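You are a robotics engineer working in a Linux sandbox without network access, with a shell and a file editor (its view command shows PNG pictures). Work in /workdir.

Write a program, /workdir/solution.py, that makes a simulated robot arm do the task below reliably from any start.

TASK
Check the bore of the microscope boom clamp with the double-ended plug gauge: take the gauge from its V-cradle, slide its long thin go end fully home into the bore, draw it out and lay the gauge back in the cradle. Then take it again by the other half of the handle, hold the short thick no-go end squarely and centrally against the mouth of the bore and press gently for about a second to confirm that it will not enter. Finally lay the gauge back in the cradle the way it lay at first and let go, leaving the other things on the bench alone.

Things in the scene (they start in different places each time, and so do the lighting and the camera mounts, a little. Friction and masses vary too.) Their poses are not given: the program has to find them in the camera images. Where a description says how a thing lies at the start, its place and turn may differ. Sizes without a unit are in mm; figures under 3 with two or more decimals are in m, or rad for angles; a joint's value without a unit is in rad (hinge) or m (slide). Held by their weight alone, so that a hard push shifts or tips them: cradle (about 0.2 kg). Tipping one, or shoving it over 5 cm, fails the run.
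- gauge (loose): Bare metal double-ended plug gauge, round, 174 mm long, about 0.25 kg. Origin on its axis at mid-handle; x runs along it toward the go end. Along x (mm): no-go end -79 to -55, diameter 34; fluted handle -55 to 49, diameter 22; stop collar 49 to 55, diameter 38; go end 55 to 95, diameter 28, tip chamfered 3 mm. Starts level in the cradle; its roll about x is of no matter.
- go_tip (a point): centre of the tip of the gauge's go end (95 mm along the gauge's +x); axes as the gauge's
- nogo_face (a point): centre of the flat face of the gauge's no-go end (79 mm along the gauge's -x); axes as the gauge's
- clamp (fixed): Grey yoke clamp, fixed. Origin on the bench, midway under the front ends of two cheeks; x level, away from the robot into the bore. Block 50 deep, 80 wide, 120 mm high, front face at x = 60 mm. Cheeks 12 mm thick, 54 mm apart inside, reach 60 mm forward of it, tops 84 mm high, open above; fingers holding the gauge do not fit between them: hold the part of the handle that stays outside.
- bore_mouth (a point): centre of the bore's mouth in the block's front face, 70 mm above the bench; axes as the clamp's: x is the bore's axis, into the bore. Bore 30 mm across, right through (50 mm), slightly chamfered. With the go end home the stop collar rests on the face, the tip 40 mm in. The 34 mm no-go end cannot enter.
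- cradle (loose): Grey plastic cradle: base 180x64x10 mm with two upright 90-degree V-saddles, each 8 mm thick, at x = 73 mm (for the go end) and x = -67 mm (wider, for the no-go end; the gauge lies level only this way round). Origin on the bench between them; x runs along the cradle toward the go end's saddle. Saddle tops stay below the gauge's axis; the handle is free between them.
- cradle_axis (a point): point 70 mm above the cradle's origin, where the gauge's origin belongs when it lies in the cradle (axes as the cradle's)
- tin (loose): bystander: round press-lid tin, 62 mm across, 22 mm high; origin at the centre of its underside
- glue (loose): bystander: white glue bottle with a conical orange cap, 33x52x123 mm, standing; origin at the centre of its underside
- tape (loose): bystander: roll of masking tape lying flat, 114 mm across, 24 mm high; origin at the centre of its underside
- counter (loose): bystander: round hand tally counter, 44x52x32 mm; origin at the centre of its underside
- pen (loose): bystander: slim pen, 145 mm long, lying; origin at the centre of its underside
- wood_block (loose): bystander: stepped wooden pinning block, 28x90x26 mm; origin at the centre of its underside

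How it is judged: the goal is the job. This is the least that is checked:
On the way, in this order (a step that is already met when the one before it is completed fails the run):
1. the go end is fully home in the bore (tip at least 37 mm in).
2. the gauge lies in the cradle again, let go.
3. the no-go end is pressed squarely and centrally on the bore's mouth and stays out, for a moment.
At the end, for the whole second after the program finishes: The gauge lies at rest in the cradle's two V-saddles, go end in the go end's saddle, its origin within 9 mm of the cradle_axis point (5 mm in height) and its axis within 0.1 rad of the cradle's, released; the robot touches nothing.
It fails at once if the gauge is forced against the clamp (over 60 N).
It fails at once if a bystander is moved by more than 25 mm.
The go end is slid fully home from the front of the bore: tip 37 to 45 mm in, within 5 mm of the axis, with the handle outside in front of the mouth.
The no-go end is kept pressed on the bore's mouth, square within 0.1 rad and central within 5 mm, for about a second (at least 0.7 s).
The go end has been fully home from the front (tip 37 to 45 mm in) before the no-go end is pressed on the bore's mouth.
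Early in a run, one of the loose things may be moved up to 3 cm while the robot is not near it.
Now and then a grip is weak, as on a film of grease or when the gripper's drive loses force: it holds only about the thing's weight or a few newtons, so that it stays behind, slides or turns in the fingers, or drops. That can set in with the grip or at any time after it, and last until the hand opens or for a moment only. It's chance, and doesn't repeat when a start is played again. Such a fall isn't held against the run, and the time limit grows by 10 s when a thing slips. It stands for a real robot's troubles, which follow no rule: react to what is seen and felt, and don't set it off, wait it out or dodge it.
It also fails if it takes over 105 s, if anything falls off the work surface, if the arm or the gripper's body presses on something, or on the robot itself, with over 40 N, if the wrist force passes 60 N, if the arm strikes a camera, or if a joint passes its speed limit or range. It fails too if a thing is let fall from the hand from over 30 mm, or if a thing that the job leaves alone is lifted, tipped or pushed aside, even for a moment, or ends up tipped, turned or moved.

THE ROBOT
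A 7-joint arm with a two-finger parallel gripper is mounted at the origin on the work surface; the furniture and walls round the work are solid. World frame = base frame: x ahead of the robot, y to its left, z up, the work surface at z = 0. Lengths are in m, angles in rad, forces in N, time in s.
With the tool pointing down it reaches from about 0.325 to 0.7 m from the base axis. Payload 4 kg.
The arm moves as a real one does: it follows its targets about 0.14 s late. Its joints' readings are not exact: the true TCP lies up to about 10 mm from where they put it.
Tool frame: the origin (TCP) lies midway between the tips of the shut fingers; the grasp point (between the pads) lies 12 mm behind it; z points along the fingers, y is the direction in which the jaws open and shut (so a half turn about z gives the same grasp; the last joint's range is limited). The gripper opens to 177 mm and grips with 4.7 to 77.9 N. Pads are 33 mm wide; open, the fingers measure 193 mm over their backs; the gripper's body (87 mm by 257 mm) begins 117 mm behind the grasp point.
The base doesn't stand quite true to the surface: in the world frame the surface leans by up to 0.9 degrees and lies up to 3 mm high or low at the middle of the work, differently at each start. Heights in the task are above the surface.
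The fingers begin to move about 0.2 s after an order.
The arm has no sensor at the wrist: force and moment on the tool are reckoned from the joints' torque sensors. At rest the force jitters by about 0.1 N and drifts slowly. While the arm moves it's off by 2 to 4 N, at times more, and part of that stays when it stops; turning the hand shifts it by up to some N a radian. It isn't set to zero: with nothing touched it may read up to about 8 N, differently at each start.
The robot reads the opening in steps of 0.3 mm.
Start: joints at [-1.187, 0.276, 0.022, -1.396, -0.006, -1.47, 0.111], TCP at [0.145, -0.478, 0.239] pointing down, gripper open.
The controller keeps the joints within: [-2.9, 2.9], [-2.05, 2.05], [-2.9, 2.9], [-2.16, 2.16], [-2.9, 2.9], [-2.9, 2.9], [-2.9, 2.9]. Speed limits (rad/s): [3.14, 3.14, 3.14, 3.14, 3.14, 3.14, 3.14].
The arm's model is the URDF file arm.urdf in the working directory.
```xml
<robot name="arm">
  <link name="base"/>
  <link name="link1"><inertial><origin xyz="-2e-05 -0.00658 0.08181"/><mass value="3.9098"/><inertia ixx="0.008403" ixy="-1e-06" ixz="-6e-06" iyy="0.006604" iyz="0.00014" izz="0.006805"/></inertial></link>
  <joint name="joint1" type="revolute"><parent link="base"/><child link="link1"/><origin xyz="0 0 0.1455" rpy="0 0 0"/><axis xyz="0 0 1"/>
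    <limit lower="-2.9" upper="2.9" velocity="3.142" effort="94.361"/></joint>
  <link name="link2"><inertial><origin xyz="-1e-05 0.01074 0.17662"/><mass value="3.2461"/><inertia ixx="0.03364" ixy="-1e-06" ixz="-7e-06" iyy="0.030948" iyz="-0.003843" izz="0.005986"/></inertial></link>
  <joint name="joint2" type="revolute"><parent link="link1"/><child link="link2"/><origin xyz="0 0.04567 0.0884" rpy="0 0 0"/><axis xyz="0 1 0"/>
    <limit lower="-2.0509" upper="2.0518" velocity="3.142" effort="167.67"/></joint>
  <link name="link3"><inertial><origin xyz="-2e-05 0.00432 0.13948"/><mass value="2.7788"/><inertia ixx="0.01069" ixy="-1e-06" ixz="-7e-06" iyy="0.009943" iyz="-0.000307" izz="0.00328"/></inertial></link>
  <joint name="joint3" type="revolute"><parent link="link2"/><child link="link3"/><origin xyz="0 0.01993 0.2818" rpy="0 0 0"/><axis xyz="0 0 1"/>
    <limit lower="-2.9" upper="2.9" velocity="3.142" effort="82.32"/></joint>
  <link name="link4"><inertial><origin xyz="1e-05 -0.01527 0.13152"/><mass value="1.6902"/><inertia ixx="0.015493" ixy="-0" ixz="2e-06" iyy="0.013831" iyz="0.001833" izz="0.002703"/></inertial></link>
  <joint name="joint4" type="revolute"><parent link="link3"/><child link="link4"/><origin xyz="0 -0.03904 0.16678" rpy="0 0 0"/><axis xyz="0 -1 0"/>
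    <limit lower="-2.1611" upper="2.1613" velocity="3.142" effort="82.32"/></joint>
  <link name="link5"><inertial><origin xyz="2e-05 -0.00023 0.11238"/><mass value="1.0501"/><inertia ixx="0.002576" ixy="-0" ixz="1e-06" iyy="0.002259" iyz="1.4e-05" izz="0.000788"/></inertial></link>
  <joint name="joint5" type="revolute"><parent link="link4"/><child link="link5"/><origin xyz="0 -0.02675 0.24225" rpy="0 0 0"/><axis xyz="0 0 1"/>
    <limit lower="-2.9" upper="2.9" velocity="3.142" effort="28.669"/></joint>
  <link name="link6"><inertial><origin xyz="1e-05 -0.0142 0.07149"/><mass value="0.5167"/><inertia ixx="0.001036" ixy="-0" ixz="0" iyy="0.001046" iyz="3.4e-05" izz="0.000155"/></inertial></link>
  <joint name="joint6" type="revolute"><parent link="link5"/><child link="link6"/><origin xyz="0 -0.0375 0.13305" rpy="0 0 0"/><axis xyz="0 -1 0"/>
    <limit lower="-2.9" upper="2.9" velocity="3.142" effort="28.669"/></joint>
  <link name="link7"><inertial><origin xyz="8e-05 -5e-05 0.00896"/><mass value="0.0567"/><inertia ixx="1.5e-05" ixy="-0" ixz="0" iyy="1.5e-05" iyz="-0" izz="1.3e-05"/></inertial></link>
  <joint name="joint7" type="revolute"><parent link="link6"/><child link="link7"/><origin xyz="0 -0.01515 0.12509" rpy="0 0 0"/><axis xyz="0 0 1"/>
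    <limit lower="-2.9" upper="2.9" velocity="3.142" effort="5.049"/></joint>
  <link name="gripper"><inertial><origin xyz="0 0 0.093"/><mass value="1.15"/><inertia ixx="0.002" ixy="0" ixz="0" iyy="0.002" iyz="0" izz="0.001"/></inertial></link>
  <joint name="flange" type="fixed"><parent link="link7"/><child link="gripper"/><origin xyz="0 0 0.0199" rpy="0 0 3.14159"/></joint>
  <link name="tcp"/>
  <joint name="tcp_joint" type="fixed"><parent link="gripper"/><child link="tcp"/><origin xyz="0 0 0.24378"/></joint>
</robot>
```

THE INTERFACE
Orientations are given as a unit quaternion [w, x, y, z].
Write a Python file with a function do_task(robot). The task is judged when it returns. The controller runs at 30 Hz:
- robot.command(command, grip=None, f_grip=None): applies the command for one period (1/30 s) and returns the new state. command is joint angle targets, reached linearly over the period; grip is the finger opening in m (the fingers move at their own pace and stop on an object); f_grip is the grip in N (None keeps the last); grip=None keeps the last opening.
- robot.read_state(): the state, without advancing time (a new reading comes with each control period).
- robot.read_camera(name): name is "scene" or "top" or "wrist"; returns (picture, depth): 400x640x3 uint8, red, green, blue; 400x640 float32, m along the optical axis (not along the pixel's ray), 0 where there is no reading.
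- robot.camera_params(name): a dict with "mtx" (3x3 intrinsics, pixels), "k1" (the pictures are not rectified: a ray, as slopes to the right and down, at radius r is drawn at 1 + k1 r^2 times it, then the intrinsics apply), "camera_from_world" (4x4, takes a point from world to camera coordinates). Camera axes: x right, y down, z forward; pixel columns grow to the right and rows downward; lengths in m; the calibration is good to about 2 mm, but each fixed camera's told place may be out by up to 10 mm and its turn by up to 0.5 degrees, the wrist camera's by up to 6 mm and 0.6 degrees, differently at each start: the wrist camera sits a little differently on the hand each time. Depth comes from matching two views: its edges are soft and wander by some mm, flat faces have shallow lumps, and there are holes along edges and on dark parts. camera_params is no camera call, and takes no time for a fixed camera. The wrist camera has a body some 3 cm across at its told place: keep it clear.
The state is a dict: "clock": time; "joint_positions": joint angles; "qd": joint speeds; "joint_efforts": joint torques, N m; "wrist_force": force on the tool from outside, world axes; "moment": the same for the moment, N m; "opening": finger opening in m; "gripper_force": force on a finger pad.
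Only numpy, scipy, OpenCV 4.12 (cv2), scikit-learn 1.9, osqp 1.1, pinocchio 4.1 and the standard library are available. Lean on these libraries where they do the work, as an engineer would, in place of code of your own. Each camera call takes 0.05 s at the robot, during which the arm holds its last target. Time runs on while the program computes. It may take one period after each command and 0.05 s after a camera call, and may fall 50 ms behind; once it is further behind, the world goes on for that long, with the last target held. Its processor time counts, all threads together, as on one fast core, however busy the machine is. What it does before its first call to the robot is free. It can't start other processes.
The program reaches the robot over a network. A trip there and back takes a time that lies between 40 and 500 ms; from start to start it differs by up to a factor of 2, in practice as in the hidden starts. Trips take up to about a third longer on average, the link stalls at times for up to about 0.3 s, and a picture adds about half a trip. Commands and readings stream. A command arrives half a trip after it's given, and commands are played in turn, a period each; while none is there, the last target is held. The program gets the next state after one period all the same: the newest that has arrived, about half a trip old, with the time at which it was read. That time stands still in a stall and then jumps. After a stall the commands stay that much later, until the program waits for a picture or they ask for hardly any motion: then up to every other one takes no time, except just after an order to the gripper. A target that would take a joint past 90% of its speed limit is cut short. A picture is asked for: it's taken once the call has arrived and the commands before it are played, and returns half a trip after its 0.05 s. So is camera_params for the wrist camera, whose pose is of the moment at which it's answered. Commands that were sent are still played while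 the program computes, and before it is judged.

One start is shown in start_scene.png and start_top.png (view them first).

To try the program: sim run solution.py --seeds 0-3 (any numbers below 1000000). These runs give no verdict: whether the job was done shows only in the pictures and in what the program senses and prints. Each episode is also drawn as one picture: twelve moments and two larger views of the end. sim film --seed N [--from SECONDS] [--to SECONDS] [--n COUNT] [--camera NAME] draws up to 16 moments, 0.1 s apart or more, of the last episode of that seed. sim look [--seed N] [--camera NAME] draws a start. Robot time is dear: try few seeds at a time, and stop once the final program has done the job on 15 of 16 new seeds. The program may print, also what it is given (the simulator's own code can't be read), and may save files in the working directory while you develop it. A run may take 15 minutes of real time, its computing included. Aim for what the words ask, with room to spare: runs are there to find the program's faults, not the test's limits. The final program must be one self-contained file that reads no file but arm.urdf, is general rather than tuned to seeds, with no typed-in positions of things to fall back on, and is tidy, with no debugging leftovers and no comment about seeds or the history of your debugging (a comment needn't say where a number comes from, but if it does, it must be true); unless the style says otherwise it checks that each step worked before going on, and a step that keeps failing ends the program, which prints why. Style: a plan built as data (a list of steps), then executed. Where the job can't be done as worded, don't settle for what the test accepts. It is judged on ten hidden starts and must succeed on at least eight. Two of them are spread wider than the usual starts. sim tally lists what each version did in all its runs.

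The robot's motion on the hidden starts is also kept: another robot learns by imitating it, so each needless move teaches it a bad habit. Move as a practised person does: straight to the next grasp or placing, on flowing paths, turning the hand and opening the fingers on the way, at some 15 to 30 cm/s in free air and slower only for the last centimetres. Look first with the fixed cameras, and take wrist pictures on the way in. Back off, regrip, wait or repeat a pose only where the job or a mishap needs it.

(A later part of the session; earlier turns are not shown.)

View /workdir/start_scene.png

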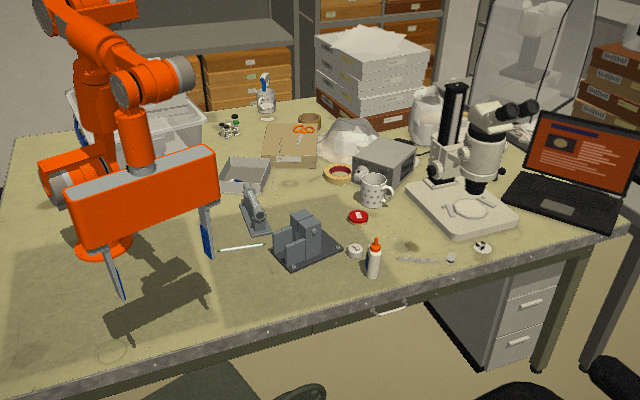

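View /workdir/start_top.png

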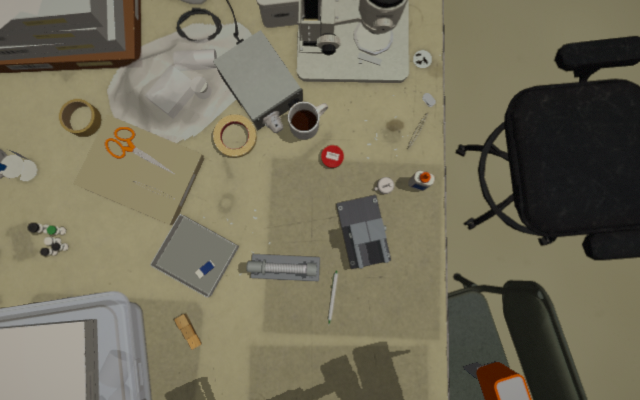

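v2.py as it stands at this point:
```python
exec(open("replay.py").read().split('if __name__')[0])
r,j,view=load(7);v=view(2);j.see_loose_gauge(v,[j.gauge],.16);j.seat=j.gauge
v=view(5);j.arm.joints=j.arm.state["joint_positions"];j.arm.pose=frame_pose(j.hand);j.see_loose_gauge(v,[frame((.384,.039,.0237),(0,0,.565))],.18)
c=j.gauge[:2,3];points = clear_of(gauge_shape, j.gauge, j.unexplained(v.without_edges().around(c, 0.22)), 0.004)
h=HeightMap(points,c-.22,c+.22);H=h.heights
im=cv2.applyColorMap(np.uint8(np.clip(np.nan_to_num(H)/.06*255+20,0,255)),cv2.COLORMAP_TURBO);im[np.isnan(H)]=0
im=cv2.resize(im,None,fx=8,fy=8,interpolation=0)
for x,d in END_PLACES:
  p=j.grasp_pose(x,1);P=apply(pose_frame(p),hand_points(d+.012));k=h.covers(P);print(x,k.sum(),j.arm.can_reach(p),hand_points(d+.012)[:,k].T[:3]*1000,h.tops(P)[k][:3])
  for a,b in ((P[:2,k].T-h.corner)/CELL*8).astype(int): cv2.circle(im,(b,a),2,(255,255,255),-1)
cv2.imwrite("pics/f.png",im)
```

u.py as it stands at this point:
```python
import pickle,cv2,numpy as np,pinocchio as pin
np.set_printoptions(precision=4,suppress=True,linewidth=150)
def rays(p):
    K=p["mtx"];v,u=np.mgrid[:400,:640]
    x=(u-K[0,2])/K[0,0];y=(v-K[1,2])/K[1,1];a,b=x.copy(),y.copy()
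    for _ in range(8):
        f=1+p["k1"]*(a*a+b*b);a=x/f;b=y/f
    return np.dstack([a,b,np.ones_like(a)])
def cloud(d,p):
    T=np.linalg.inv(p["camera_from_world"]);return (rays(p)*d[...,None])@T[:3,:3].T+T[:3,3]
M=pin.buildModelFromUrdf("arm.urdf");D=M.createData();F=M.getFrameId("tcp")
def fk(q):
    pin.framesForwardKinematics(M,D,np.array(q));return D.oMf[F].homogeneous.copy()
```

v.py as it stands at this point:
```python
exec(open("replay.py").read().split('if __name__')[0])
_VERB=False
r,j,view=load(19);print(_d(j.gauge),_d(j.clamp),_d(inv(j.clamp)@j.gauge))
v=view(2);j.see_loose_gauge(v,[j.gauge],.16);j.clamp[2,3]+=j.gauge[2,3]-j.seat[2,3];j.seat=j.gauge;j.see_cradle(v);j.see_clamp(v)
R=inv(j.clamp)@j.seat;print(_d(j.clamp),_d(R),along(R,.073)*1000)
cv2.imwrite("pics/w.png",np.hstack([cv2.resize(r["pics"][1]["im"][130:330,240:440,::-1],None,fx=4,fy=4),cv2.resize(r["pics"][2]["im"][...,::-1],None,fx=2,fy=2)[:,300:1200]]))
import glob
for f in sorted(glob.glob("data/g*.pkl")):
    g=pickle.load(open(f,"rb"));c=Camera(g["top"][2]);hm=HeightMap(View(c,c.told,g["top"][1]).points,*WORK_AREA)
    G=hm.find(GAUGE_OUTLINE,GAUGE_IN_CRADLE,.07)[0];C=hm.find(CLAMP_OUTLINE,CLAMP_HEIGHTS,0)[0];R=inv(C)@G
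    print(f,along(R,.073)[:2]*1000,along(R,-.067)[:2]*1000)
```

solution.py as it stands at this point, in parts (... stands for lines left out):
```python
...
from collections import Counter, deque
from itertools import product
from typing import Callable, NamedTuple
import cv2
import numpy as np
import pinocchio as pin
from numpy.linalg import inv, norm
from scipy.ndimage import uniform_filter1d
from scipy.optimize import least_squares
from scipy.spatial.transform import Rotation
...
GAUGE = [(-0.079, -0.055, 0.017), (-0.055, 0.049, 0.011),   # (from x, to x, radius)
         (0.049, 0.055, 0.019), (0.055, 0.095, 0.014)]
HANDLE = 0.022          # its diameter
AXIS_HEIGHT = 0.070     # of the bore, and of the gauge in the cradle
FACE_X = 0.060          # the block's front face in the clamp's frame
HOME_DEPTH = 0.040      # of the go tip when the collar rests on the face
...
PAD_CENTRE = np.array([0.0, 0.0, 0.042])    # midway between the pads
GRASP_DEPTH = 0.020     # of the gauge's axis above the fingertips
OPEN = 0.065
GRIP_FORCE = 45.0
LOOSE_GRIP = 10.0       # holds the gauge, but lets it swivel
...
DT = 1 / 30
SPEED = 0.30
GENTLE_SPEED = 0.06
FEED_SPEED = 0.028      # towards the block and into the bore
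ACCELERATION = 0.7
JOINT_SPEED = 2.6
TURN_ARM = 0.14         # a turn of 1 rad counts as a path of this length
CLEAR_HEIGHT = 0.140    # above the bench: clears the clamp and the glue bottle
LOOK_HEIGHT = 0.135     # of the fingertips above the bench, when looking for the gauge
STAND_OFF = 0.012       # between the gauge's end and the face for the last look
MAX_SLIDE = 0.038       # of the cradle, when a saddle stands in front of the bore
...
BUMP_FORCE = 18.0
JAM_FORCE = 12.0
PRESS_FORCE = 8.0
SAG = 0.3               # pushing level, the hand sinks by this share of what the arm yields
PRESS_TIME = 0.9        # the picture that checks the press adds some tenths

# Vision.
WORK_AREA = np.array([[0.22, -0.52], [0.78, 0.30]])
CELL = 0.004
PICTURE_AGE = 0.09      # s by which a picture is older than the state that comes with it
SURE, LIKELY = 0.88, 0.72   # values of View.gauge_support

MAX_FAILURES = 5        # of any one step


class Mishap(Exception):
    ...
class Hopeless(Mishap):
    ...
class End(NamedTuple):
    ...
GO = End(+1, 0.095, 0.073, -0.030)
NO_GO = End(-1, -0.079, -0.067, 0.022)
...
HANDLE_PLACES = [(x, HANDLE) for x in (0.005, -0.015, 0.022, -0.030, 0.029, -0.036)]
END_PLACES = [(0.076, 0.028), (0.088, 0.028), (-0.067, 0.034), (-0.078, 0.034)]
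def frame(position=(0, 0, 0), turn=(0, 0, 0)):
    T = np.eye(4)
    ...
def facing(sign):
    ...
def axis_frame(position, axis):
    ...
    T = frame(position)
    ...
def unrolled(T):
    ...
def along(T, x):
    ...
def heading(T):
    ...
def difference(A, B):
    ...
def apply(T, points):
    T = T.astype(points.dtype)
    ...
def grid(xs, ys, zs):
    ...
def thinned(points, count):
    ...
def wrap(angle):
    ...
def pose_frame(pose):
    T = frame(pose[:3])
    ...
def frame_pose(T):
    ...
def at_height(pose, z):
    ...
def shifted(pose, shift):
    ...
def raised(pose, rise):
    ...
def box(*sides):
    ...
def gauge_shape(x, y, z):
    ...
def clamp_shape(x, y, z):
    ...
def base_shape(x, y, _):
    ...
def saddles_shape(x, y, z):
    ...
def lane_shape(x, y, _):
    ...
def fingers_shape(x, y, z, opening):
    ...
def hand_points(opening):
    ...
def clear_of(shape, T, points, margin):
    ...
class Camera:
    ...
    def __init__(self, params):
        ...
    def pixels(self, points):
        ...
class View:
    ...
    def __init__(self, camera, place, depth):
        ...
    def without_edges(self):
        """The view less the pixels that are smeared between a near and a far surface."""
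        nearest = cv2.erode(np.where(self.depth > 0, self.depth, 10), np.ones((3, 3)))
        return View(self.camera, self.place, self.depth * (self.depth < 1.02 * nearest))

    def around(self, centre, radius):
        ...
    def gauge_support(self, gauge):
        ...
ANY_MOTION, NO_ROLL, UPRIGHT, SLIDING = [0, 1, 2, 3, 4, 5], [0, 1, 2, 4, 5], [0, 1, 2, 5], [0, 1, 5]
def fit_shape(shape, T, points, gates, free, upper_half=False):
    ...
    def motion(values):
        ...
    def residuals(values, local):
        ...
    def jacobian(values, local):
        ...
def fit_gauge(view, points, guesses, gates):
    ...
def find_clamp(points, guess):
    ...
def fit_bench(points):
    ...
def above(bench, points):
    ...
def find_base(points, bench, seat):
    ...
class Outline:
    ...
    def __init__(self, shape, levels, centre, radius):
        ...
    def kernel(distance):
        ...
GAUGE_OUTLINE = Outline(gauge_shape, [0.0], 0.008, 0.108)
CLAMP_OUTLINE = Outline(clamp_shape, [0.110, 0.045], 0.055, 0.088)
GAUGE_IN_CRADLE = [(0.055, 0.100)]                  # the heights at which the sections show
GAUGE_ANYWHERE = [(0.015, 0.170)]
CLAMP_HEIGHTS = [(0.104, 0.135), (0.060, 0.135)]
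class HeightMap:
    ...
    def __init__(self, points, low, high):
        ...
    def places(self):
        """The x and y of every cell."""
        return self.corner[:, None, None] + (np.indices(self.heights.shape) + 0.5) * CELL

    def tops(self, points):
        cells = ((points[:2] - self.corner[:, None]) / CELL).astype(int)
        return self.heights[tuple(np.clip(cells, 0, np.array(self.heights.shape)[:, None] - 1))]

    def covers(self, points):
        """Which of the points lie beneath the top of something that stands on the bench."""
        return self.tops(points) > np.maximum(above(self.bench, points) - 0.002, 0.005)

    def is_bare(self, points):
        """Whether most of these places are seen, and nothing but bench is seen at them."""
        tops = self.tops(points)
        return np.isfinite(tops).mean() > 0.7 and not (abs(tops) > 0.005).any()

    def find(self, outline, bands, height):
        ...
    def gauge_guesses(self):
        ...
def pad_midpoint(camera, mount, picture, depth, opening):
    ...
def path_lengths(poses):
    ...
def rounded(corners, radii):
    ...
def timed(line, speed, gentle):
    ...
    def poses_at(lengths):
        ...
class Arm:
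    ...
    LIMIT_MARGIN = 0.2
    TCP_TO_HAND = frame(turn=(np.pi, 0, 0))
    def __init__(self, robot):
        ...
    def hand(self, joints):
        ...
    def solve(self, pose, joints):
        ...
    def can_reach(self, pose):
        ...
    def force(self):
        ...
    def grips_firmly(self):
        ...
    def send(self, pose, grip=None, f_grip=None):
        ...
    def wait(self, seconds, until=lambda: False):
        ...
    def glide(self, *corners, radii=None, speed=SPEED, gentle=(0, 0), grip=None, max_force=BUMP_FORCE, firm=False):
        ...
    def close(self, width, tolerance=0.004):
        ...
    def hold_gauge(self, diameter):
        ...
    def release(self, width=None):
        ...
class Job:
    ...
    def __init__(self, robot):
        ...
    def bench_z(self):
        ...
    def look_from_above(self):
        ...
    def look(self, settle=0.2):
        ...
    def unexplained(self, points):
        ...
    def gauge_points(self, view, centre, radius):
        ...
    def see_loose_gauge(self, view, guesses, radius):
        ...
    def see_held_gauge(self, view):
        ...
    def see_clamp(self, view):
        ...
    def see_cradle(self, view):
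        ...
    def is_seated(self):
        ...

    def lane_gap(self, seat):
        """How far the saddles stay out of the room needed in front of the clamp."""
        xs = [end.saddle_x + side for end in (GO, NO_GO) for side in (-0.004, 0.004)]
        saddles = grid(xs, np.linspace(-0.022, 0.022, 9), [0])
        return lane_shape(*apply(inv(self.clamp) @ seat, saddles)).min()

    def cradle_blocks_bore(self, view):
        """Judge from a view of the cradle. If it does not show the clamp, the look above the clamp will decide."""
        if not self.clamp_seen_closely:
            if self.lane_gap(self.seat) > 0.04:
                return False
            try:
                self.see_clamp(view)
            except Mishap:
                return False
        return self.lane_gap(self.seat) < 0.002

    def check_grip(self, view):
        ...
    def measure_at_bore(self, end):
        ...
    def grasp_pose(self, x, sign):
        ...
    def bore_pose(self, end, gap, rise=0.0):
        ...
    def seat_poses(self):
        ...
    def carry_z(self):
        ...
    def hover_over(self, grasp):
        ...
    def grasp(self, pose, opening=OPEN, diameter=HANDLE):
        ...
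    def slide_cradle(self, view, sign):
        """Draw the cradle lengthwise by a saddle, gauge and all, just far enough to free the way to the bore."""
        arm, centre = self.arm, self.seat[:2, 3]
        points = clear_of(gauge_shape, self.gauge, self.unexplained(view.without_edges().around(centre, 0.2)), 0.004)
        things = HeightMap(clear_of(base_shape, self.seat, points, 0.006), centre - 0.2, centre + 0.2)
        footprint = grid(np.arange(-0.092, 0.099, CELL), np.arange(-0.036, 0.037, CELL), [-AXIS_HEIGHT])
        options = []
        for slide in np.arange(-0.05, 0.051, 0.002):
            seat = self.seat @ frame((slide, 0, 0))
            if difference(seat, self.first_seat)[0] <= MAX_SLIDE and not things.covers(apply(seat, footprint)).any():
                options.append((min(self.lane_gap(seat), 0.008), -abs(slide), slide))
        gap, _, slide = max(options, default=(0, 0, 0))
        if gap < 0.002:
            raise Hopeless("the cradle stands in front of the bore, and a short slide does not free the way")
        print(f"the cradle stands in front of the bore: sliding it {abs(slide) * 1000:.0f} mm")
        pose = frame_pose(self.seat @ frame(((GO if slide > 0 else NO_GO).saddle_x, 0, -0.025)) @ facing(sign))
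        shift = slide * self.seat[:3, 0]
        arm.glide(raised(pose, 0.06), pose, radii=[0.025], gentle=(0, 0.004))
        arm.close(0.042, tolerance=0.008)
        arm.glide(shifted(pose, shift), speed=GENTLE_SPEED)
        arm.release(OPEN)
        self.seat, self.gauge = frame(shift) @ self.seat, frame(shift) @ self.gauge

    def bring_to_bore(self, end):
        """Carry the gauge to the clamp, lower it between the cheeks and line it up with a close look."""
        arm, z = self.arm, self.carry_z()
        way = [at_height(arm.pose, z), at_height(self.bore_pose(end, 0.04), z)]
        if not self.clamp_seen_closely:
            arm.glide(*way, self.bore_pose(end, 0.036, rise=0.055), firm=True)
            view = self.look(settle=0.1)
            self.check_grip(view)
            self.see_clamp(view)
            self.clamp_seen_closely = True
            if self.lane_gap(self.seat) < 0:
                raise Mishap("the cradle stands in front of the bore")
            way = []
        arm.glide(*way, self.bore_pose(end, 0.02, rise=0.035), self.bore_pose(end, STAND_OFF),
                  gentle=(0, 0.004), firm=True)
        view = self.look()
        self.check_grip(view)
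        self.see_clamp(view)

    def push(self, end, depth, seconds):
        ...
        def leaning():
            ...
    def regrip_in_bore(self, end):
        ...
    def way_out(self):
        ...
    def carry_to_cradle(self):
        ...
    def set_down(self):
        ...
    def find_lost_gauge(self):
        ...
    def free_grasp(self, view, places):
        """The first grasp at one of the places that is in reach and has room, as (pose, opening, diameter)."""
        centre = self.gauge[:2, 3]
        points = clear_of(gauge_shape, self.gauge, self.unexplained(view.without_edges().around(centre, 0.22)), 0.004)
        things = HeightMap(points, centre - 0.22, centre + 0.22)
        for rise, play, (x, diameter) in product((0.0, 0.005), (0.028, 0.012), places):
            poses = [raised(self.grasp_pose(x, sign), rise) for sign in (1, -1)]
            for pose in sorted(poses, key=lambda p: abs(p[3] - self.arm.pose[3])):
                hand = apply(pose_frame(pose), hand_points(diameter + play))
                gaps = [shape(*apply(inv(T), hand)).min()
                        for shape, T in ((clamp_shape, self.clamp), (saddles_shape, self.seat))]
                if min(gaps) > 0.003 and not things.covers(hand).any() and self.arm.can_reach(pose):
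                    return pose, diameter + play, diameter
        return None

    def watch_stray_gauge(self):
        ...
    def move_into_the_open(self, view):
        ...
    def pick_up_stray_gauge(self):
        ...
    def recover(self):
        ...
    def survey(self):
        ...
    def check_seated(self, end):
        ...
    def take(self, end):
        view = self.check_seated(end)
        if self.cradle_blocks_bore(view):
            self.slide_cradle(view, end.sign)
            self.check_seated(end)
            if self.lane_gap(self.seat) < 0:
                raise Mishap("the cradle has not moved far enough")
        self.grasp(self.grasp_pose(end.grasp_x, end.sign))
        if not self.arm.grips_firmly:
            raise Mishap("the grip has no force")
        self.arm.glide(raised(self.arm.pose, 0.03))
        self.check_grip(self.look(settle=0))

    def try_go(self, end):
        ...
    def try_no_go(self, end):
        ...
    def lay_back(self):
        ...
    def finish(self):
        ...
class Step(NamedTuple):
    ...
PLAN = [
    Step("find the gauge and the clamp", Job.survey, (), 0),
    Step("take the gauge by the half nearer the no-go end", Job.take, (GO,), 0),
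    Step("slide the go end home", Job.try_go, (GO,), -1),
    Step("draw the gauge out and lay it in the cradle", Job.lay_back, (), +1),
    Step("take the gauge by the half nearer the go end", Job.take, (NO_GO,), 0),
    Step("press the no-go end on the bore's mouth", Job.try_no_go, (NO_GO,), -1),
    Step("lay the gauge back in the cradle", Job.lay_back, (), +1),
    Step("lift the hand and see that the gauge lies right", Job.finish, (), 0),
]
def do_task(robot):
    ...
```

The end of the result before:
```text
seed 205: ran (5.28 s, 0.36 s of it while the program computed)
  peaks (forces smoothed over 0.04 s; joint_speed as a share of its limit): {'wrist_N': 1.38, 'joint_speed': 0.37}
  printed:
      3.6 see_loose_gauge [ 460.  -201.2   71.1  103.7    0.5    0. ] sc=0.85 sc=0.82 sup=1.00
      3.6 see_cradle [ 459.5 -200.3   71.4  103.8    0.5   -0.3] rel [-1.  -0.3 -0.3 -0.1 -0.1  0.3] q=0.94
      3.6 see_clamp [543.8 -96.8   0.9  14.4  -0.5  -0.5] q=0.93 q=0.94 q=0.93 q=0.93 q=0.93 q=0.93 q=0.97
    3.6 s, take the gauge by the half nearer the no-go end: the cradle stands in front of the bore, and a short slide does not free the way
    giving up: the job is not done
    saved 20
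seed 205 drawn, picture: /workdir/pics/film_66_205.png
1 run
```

```bash
cd /workdir; cat > v.py <<'E'
exec(open("replay.py").read().split('if __name__')[0])
_VERB=False
for k in(20,19,12,13,18,4,5):
  r,j,view=load(k);v=view(2);j.see_loose_gauge(v,[j.gauge],.16);j.clamp[2,3]+=j.gauge[2,3]-j.seat[2,3];j.seat=j.first_seat=j.gauge;j.see_cradle(v)
  print(k,j.lane_gap(j.seat),j.cradle_blocks_bore(v),j.lane_gap(j.seat));centre=j.seat[:2,3]
  points = clear_of(gauge_shape, j.gauge, j.unexplained(v.without_edges().around(centre, 0.2)), 0.004)
  P=clear_of(base_shape, j.seat, points, 0.006);L=apply(inv(j.seat),P);m=(abs(L[0])<.135)&(abs(L[1])<.04)&(L[2]>-.065);print(m.sum(),L[:,m][:,::max(1,m.sum()//6)].T*1000)
E
python v.py
```

```text
20 -0.01674424005893603 True -0.014243934143958331
7 [[ 105.69    2.54  -63.37]
 [ 105.67    1.52  -63.74]
 [ 104.08   12.1   -54.51]
 [  99.87  -12.    -57.12]
 [  99.38  -12.82  -61.21]
 [-110.29   26.69  -61.09]
 [-111.23   25.48  -60.19]]
19 -0.01684235287564595 True -0.01398676534380032
14 [[ 106.28    9.02  -62.93]
 [ 103.84    2.69  -49.13]
 [ 104.33   18.09  -58.91]
 [-108.56  -15.5   -58.05]
 [-116.08   -4.33  -58.96]
 [-119.61   -1.54  -63.79]
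 [-117.89   14.97  -59.66]]
12 0.09123793958784582 False 0.09123793958784582
402 [[134.88  -0.75 -59.05]
 [134.86 -30.53 -56.87]
 [132.67 -27.62 -56.75]
 [129.99 -16.54 -57.5 ]
 [128.53 -14.66 -61.25]
 [127.72 -31.37 -60.33]]
13 0.17791999320872703 False 0.17791999320872703
25 [[ 103.53    6.07  -54.16]
 [ 104.5     2.18  -62.27]
 [ 103.9    -2.1   -58.52]
 [ 100.35  -13.49  -56.22]
 [ -91.87  -36.    -43.68]
 [-107.55  -19.46  -59.26]
 [-117.7    -2.55  -56.73]]
18 0.1584489492472402 False 0.1584489492472402
11 [[ 100.16  -12.82  -60.77]
 [ -92.04   38.13  -62.46]
 [ -95.55   39.82  -64.71]
 [ -98.11   27.27  -59.44]
 [ -98.82   27.11  -58.22]
 [ -91.35   39.57  -28.16]
 [-106.55  -14.84  -57.25]
 [-110.19  -14.67  -62.24]
 [-108.96  -13.7   -56.95]
 [-117.97   -8.62  -64.69]
 [-114.99   -2.25  -53.35]]
4 0.08182850346353598 False 0.08182850346353598
20 [[ 108.86   -4.2   -54.98]
 [ 109.49   -7.01  -59.83]
 [ -93.55  -17.01  -57.76]
 [ -97.39   25.18  -55.25]
 [-105.87   25.53  -62.88]
 [-108.77   14.14  -51.15]
 [-114.17    0.94  -60.81]]
5 0.10796025749991031 False 0.10796025749991031
15 [[-103.87  -17.85  -51.04]
 [-114.48   -8.94  -56.95]
 [-118.11  -11.2   -63.7 ]
 [-120.2     1.36  -63.45]
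 [-119.69   -1.19  -62.28]
 [-119.14   -3.73  -61.04]
 [-118.4     8.46  -58.04]
 [-120.58    6.31  -61.96]]
```

```bash
cd /workdir; sed -i 's/self.depth, 10), np.ones((3, 3)))/self.depth, 10), np.ones((5, 5)))/' solution.py; python v.py; python v2.py >/dev/null
```

View /workdir/pics/f.png

```text
20 -0.01674424005893603 True -0.014243934143958331
0 []
19 -0.01684235287564595 True -0.01398676534380032
0 []
12 0.09123793958784582 False 0.09123793958784582
360 [[134.88  -0.75 -59.05]
 [134.55 -25.44 -57.39]
 [130.96 -16.33 -52.1 ]
 [132.72 -37.02 -58.3 ]
 [130.05 -26.92 -58.79]
 [128.07 -23.01 -60.51]]
13 0.17791999320872703 False 0.17791999320872703
0 []
18 0.1584489492472402 False 0.1584489492472402
0 []
4 0.08182850346353598 False 0.08182850346353598
2 [[-115.66    2.37  -64.13]
 [-114.17    0.94  -60.81]]
5 0.10796025749991031 False 0.10796025749991031
0 []
```

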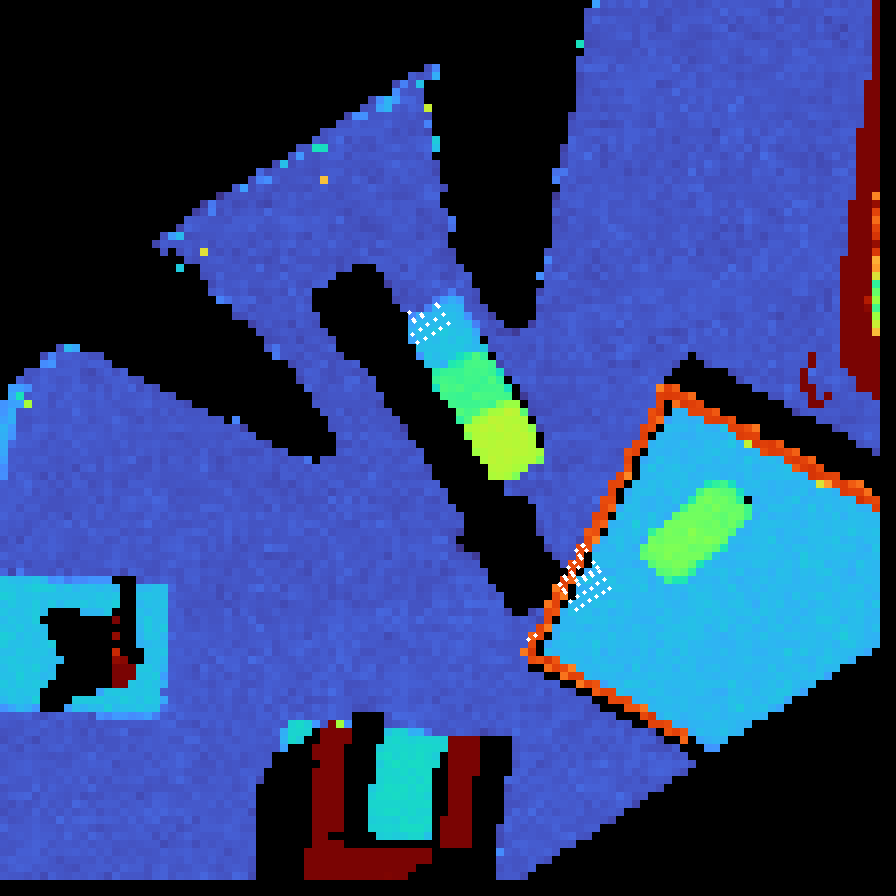

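```bash
cd /workdir; python - <<'E'
s=open("solution.py").read()
def rep(a,b,n=1):
    global s
    assert s.count(a)==n,a
    s=s.replace(a,b)
rep('''    def covers(self, points):
        """Which of the points lie beneath the top of something that stands on the bench."""
        return self.tops(points) > np.maximum(above(self.bench, points) - 0.002, 0.005)
''','''    def blocks(self, points):
        """Whether the points reach into something that stands on the bench."""
        return (self.tops(points) > np.maximum(above(self.bench, points) - 0.002, 0.005)).sum() > SPECKS
''')
rep("not (abs(tops) > 0.005).any()","(abs(tops) > 0.005).sum() <= SPECKS")
rep("things.covers(apply(seat, footprint)).any()","things.blocks(apply(seat, footprint))")
rep("things.covers(hand).any()","things.blocks(hand)")
rep("PICTURE_AGE = ","SPECKS = 3              # this many raised cells may be stray depth readings\nPICTURE_AGE = ")
open("solution.py","w").write(s)
E
(cat solution.py dbg.py; echo "_VERB=True"; cat rec.py) > dev.py; sim run dev.py --seeds 205-205; sim tally | tail -2
```

```text
seed 205: ran (40.14 s, 0.47 s of it while the program computed)
  peaks (forces smoothed over 0.04 s; joint_speed as a share of its limit): {'wrist_N': 12.93, 'joint_speed': 0.7}
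  printed:
      3.6 see_loose_gauge [ 460.3 -201.1   71.2  103.9    0.5   -0. ] sc=0.83 sc=0.85 sup=1.00
      3.6 see_cradle [ 459.9 -200.7   71.5  103.8    0.5   -0.4] rel [-0.5 -0.3 -0.2  0.1 -0.1  0.4] q=0.95
      3.6 see_clamp [543.9 -96.9   1.   14.5  -0.5  -0.5] q=0.94 q=0.94 q=0.94 q=0.94 q=0.94 q=0.94 q=0.97
    the cradle stands in front of the bore: sliding it 28 mm
      7.6 see_loose_gauge [ 465.1 -221.7   71.2  104.2    0.5    0. ] sup=0.98
      7.6 see_cradle [ 464.6 -221.    71.6  104.2    0.5   -0.3] rel [-0.7 -0.3 -0.3 -0.1 -0.1  0.3] q=0.96
      9.8 see_held_gauge [30.4 -0.  19.9 -0.1  0.2  0. ] sup=1.00
      11.9 see_held_gauge [30.5 -0.1 19.9 -0.   0.3  0. ] sup=0.98
      11.9 see_clamp [541.3 -95.9   1.1  14.5  -0.   -0.6] q=0.93 q=0.93 q=0.93 q=0.93 q=0.93 q=0.93 q=0.96
      13.1 see_held_gauge [30.4 -0.1 19.9 -0.1  0.2  0. ] sup=0.98
      13.1 see_clamp [542.  -95.    2.   14.6  -0.2  -0.6] q=0.97
      15.9 see_held_gauge [30.7 -0.  20.1 -0.  -0.2  0. ] sup=1.00
      15.9 see_clamp [542.5 -94.7   2.3  14.8  -0.4  -0.5] q=0.97
    go end home: 40.1 mm in, 1.0 mm off the axis
      19.0 see_held_gauge [30.4  0.  19.9 -0.1  0.2  0. ] sup=1.00
      19.0 see_cradle [ 464.3 -221.1   71.3  103.9    0.5   -0.3] rel [-1.6 -0.5 46.4  0.3  0.3  0.3] q=0.97
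      22.9 see_loose_gauge [ 463.6 -218.2   71.7  103.8    0.3    0. ] sup=0.98
      22.9 see_cradle [ 463.5 -217.7   71.9  103.7    0.4   -0.1] rel [-0.5  0.  -0.3  0.  -0.1  0.1] q=0.95
    the cradle stands in front of the bore: sliding it 8 mm
      27.2 see_loose_gauge [ 463.4 -220.1   71.5  104.5    0.3    0. ] sup=0.98
      27.2 see_cradle [ 463.5 -219.7   71.7  104.3    0.4   -0. ] rel [-0.4  0.2 -0.2  0.2 -0.1  0. ] q=0.94
      29.4 see_held_gauge [ 21.3  -0.1  20.1 180.   -0.2   0. ] sup=0.98
      31.8 see_held_gauge [ 21.2   0.1  20.1 180.   -0.3   0. ] sup=0.98
      31.8 see_clamp [542.1 -94.5   1.8  14.5  -0.3  -0.5] q=0.97
      33.9 see_held_gauge [  21.3    0.1   20.1 -179.9   -0.2    0. ] sup=0.98
      33.9 see_clamp [542.4 -94.6   2.1  14.5  -0.4  -0.6] q=0.97
    no-go end stays out: 0.2 mm in, 1.3 mm off centre, 0.005 rad out of square
      36.2 see_held_gauge [  21.2   -0.2   20.1 -180.    -0.2    0. ] sup=0.98
      36.2 see_cradle [ 462.  -219.1   71.8  104.2    0.4   -0.1] rel [-1.1 -1.8 46.1  0.  -0.2  0.1] q=0.97
      38.5 see_loose_gauge [ 461.8 -220.    71.9  104.2    0.3    0. ] sup=0.98
      38.5 see_cradle [ 461.7 -220.    72.2  104.2    0.4   -0.1] rel [-0.1 -0.1 -0.3  0.  -0.   0.1] q=0.95
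    gauge in the cradle: 0.3 mm and 0.001 rad from its seat
    done: the bore passes both checks
    saved 21
seed 205 drawn, picture: /workdir/pics/film_67_205.png
1 run
version 22, dev.py: 1 runs, on seeds 205; peak wrist force 13 N, highest fall 0 mm, largest shift of a thing to be left alone 0 mm
The program as it stands hasn't run.
```

```bash
cd /workdir; cat > v.py <<'E'
from u import *
b=pickle.load(open("data/r21.pkl","rb"))
for c,g,f,s in b["log"][::3]:
  if 4.6<s["clock"]<7: print(round(s["clock"],2),g,(fk(c)[:3,3]*1000).round(1),((fk(c)-fk(s["joint_positions"]))[:3,3]*1000).round(1),s["wrist_force"].round(1),round(s["opening"],4),round(s["gripper_force"],1))
E
python v.py; sim film --seed 205 --from 4.6 --to 7.2 --n 8 --camera wrist
```

View /workdir/pics/part_2_205.png

```text
4.64 None [ 476.1 -266.    54.5] [  0.6  -1.  -38.2] [ 1.2 -3.  -1.6] 0.065 0.0
4.74 None [ 476.1 -266.    48.7] [  0.2   0.8 -26.1] [ 0.1 -0.1 -2.2] 0.065 0.0
4.84 None [ 476.1 -266.    47.2] [  0.4   1.6 -13.7] [ 0.7 -0.1 -1.2] 0.065 0.0
4.94 None [ 476.1 -266.    47.1] [ 0.5  1.5 -5.5] [ 1.2 -0.8 -1.5] 0.065 0.0
5.04 None [ 476.1 -266.    47.1] [ 0.5  1.4 -2. ] [ 1.  -0.9 -1.4] 0.065 0.0
5.14 None [ 476.1 -266.    47.1] [ 0.4  1.5 -0.9] [ 0.4 -0.7 -1.9] 0.065 0.0
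5.24 None [ 476.1 -266.    47.1] [ 0.5  1.4 -0.5] [ 0.2 -0.8 -2.2] 0.0595 0.0
5.34 None [ 476.1 -266.    47.1] [ 0.2  1.2 -0.4] [ 1.  -1.2 -0.1] 0.0428 45.6
5.44 None [ 476.4 -267.1   47.1] [ 0.5  0.1 -0.4] [ 1.3 -1.3 -1.9] 0.0421 45.0
5.54 None [ 477.4 -271.2   47.2] [ 1.5 -4.  -0.3] [ 1.3 -1.3 -0.4] 0.0421 45.0
5.64 None [ 478.8 -277.    47.2] [ 2.9 -9.8 -0.2] [ 1.5 -0.8  5.8] 0.0421 45.0
5.74 None [ 480.3 -282.8   47.3] [  4.3 -15.6  -0. ] [-2.8  0.2  8.7] 0.0421 45.0
5.84 None [ 481.7 -288.5   47.3] [  4.1 -18.3   0. ] [-0.7  5.1 10.2] 0.0421 45.0
5.94 None [ 482.6 -292.3   47.4] [  3.3 -16.9   0. ] [-0.1  4.2  8.8] 0.0421 45.0
6.04 None [ 482.8 -293.1   47.4] [  2.  -12.3   0. ] [-1.   5.   9.3] 0.0421 45.0
6.14 None [ 482.8 -293.1   47.4] [ 0.9 -8.1  0. ] [-0.3  4.1  8.3] 0.0421 45.0
6.24 None [ 482.8 -293.1   47.4] [ 0.4 -6.1  0. ] [-0.4  4.5  8.4] 0.0421 45.0
6.34 None [ 482.8 -293.1   47.4] [ 0.3 -5.5  0. ] [-0.4  4.7  7.6] 0.0421 45.0
6.44 0.065 [ 482.8 -293.1   47.5] [ 0.1 -4.1  1.4] [ 1.1 -0.9 -1.9] 0.0529 0.0
6.54 0.065 [ 482.8 -293.1   49.8] [ 0.4 -3.1  3.8] [ 1.2 -1.3 -2. ] 0.0635 0.0
6.64 0.065 [ 482.8 -293.1   57.9] [ 0.1 -1.9 11.3] [ 0.2 -1.  -2.3] 0.0648 0.0
6.74 0.065 [ 482.8 -293.1   73.1] [ 0.1 -1.  25.4] [ 0.8  0.8 -2.2] 0.065 0.0
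6.84 0.065 [ 482.8 -293.1   94.4] [ 1.3 -0.9 41.6] [ 1.5 -0.3 -1.8] 0.065 0.0
6.94 0.065 [ 482.6 -292.4  115.6] [ 0.8  0.6 49.3] [ 0.3 -0.5 -3.1] 0.065 0.0
picture: /workdir/pics/part_2_205.png
```

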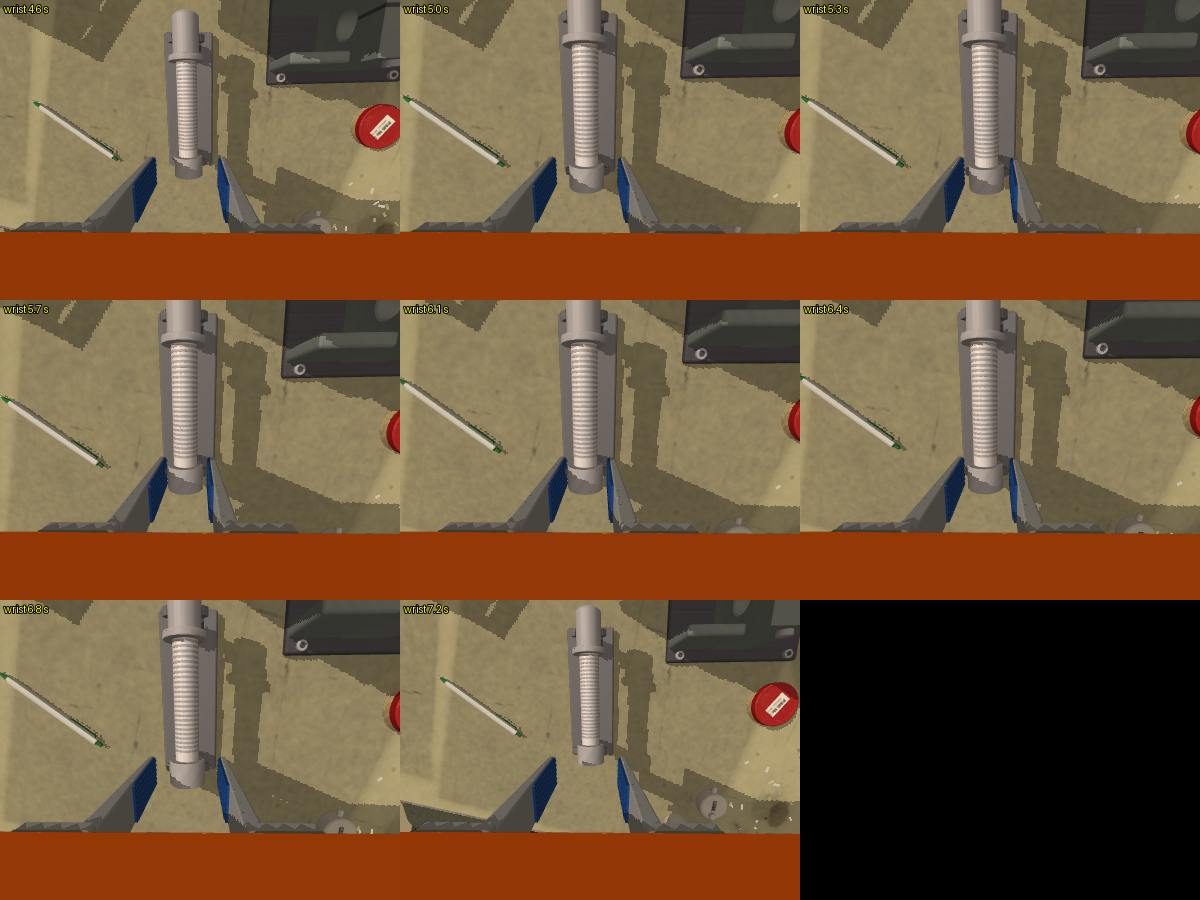

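```bash
cd /workdir; python - <<'E'
s=open("solution.py").read()
def rep(a,b,n=1):
    global s
    assert s.count(a)==n,a
    s=s.replace(a,b)
rep('''        arm.glide(shifted(pose, shift), speed=GENTLE_SPEED)
''','''        eased = raised(pose, 0.002)     # so that the hand does not press the base on the bench
        arm.glide(eased, shifted(eased, shift), radii=[0.002], speed=GENTLE_SPEED)
''')
rep("def cradle_blocks_bore(self, view):","def cradle_blocks_bore(self, view, end):")
rep('''        return self.lane_gap(self.seat) < 0.002
''','''        return self.lane_gap(self.seat) < (0.002 if end is GO else -0.002)  # the go end, trailing, is thinner
''')
rep("self.cradle_blocks_bore(view)","self.cradle_blocks_bore(view, end)")
rep('''            if self.lane_gap(self.seat) < 0:
                raise Mishap("the cradle has not''','''            if self.lane_gap(self.seat) < 0:
                raise Mishap("the cradle has not''')
open("solution.py","w").write(s)
E
awk 'length>120' solution.py; (sim run solution.py --seeds 205-205; sim run solution.py --seeds 300-315) | grep -v "printed\|drawn" | sed 's/  peaks (.*limit)://'; sim tally | tail -1
```

```text
seed 205: ran (36.06 s, 0.38 s of it while the program computed)
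 {'wrist_N': 7.63, 'joint_speed': 0.7}
    the cradle stands in front of the bore: sliding it 28 mm
    go end home: 40.1 mm in, 0.5 mm off the axis
    no-go end stays out: 0.0 mm in, 1.4 mm off centre, 0.007 rad out of square
    gauge in the cradle: 0.4 mm and 0.002 rad from its seat
    done: the bore passes both checks
1 run
seed 300: ran (34.66 s, 0.28 s of it while the program computed)
 {'wrist_N': 7.01, 'joint_speed': 0.7}
    go end home: 40.4 mm in, 0.1 mm off the axis
    no-go end stays out: 0.3 mm in, 0.9 mm off centre, 0.004 rad out of square
    gauge in the cradle: 0.6 mm and 0.005 rad from its seat
    done: the bore passes both checks
seed 301: ran (33.04 s, 0.29 s of it while the program computed)
 {'wrist_N': 7.52, 'joint_speed': 0.71}
    go end home: 40.1 mm in, 0.2 mm off the axis
    no-go end stays out: 0.1 mm in, 0.9 mm off centre, 0.006 rad out of square
    gauge in the cradle: 1.3 mm and 0.004 rad from its seat
    done: the bore passes both checks
seed 302: ran (33.78 s, 0.27 s of it while the program computed)
 {'wrist_N': 6.99, 'joint_speed': 0.7}
    go end home: 40.6 mm in, 0.8 mm off the axis
    no-go end stays out: 0.5 mm in, 0.6 mm off centre, 0.007 rad out of square
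    gauge in the cradle: 0.7 mm and 0.001 rad from its seat
    done: the bore passes both checks
seed 303: ran (47.77 s, 0.27 s of it while the program computed)
 {'wrist_N': 7.04, 'joint_speed': 0.7}
    6.6 s, take the gauge by the half nearer the no-go end: the gauge has slipped in the fingers (1 mm, 0.09 rad)
    11.9 s, take the gauge by the half nearer the no-go end: the gauge has slipped in the fingers (3 mm, 0.09 rad)
    go end home: 39.9 mm in, 0.7 mm off the axis
    no-go end stays out: -0.3 mm in, 2.2 mm off centre, 0.003 rad out of square
    gauge in the cradle: 1.7 mm and 0.003 rad from its seat
    done: the bore passes both checks
seed 304: ran (34.0 s, 0.27 s of it while the program computed)
 {'wrist_N': 7.64, 'joint_speed': 0.71}
    go end home: 39.8 mm in, 0.4 mm off the axis
    no-go end stays out: -0.5 mm in, 0.9 mm off centre, 0.006 rad out of square
    gauge in the cradle: 0.3 mm and 0.002 rad from its seat
    done: the bore passes both checks
seed 305: ran (34.55 s, 0.28 s of it while the program computed)
 {'wrist_N': 7.55, 'joint_speed': 0.71}
    go end home: 40.0 mm in, 0.7 mm off the axis
    no-go end stays out: -0.3 mm in, 1.5 mm off centre, 0.004 rad out of square
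    gauge in the cradle: 6.7 mm and 0.001 rad from its seat
    done: the bore passes both checks
seed 306: ran (34.6 s, 0.32 s of it while the program computed)
 {'wrist_N': 7.64, 'joint_speed': 0.7}
    go end home: 39.7 mm in, 0.5 mm off the axis
    no-go end stays out: -0.2 mm in, 1.3 mm off centre, 0.005 rad out of square
    gauge in the cradle: 2.1 mm and 0.004 rad from its seat
    done: the bore passes both checks
seed 307: ran (43.23 s, 0.27 s of it while the program computed)
 {'wrist_N': 7.17, 'joint_speed': 0.71}
    7.7 s, slide the go end home: the grip has lost its force
    go end home: 40.2 mm in, 1.1 mm off the axis
    no-go end stays out: -0.0 mm in, 2.0 mm off centre, 0.007 rad out of square
    gauge in the cradle: 0.5 mm and 0.002 rad from its seat
    done: the bore passes both checks
seed 308: ran (46.77 s, 0.27 s of it while the program computed)
 {'wrist_N': 7.47, 'joint_speed': 0.7}
    9.2 s, slide the go end home: the gauge has slipped in the fingers (2 mm, 0.08 rad)
    go end home: 39.9 mm in, 0.3 mm off the axis
    no-go end stays out: -0.4 mm in, 1.6 mm off centre, 0.007 rad out of square
    gauge in the cradle: 1.4 mm and 0.002 rad from its seat
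    done: the bore passes both checks
seed 309: ran (57.63 s, 0.28 s of it while the program computed)
 {'wrist_N': 21.3, 'joint_speed': 0.71}
    9.7 s, slide the go end home: the gauge has slipped in the fingers (1 mm, 0.09 rad)
    22.5 s, slide the go end home: the hand met something in its way
    go end home: 40.0 mm in, 0.8 mm off the axis
    no-go end stays out: -0.2 mm in, 0.8 mm off centre, 0.005 rad out of square
    gauge in the cradle: 0.2 mm and 0.004 rad from its seat
    done: the bore passes both checks
seed 310: ran (34.19 s, 0.28 s of it while the program computed)
 {'wrist_N': 7.39, 'joint_speed': 0.71}
    go end home: 39.7 mm in, 1.5 mm off the axis
    no-go end stays out: -0.5 mm in, 0.9 mm off centre, 0.003 rad out of square
    gauge in the cradle: 0.5 mm and 0.003 rad from its seat
    done: the bore passes both checks
seed 311: ran (41.08 s, 0.28 s of it while the program computed)
 {'wrist_N': 7.36, 'joint_speed': 0.71}
    go end home: 40.0 mm in, 0.7 mm off the axis
    23.0 s, take the gauge by the half nearer the go end: the gauge has slipped in the fingers (7 mm, 0.26 rad)
    no-go end stays out: 0.0 mm in, 1.5 mm off centre, 0.008 rad out of square
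    gauge in the cradle: 2.0 mm and 0.001 rad from its seat
    done: the bore passes both checks
seed 312: ran (40.33 s, 0.25 s of it while the program computed)
 {'wrist_N': 7.72, 'joint_speed': 0.71}
    go end home: 40.2 mm in, 0.3 mm off the axis
    no-go end stays out: -0.0 mm in, 0.9 mm off centre, 0.001 rad out of square
    32.7 s, lift the hand and see that the gauge lies right: the gauge does not lie properly in the cradle
    gauge in the cradle: 3.0 mm and 0.003 rad from its seat
    done: the bore passes both checks
seed 313: ran (32.51 s, 0.26 s of it while the program computed)
 {'wrist_N': 7.6, 'joint_speed': 0.7}
    go end home: 40.1 mm in, 0.4 mm off the axis
    no-go end stays out: -0.1 mm in, 0.6 mm off centre, 0.003 rad out of square
    gauge in the cradle: 0.7 mm and 0.006 rad from its seat
    done: the bore passes both checks
seed 314: ran (36.57 s, 0.27 s of it while the program computed)
 {'wrist_N': 8.43, 'joint_speed': 0.7}
    go end home: 39.9 mm in, 1.0 mm off the axis
    no-go end stays out: -0.2 mm in, 1.4 mm off centre, 0.005 rad out of square
    gauge in the cradle: 0.3 mm and 0.000 rad from its seat
    done: the bore passes both checks
seed 315: ran (32.12 s, 0.27 s of it while the program computed)
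 {'wrist_N': 8.04, 'joint_speed': 0.7}
    go end home: 40.2 mm in, 0.3 mm off the axis
    no-go end stays out: 0.1 mm in, 1.4 mm off centre, 0.005 rad out of square
    gauge in the cradle: 4.2 mm and 0.001 rad from its seat
    done: the bore passes both checks
16 run
version 23, solution.py as it stands: 17 runs, on seeds 205,300-315; peak wrist force 21 N, highest fall 0 mm, largest shift of a thing to be left alone 0 mm
```

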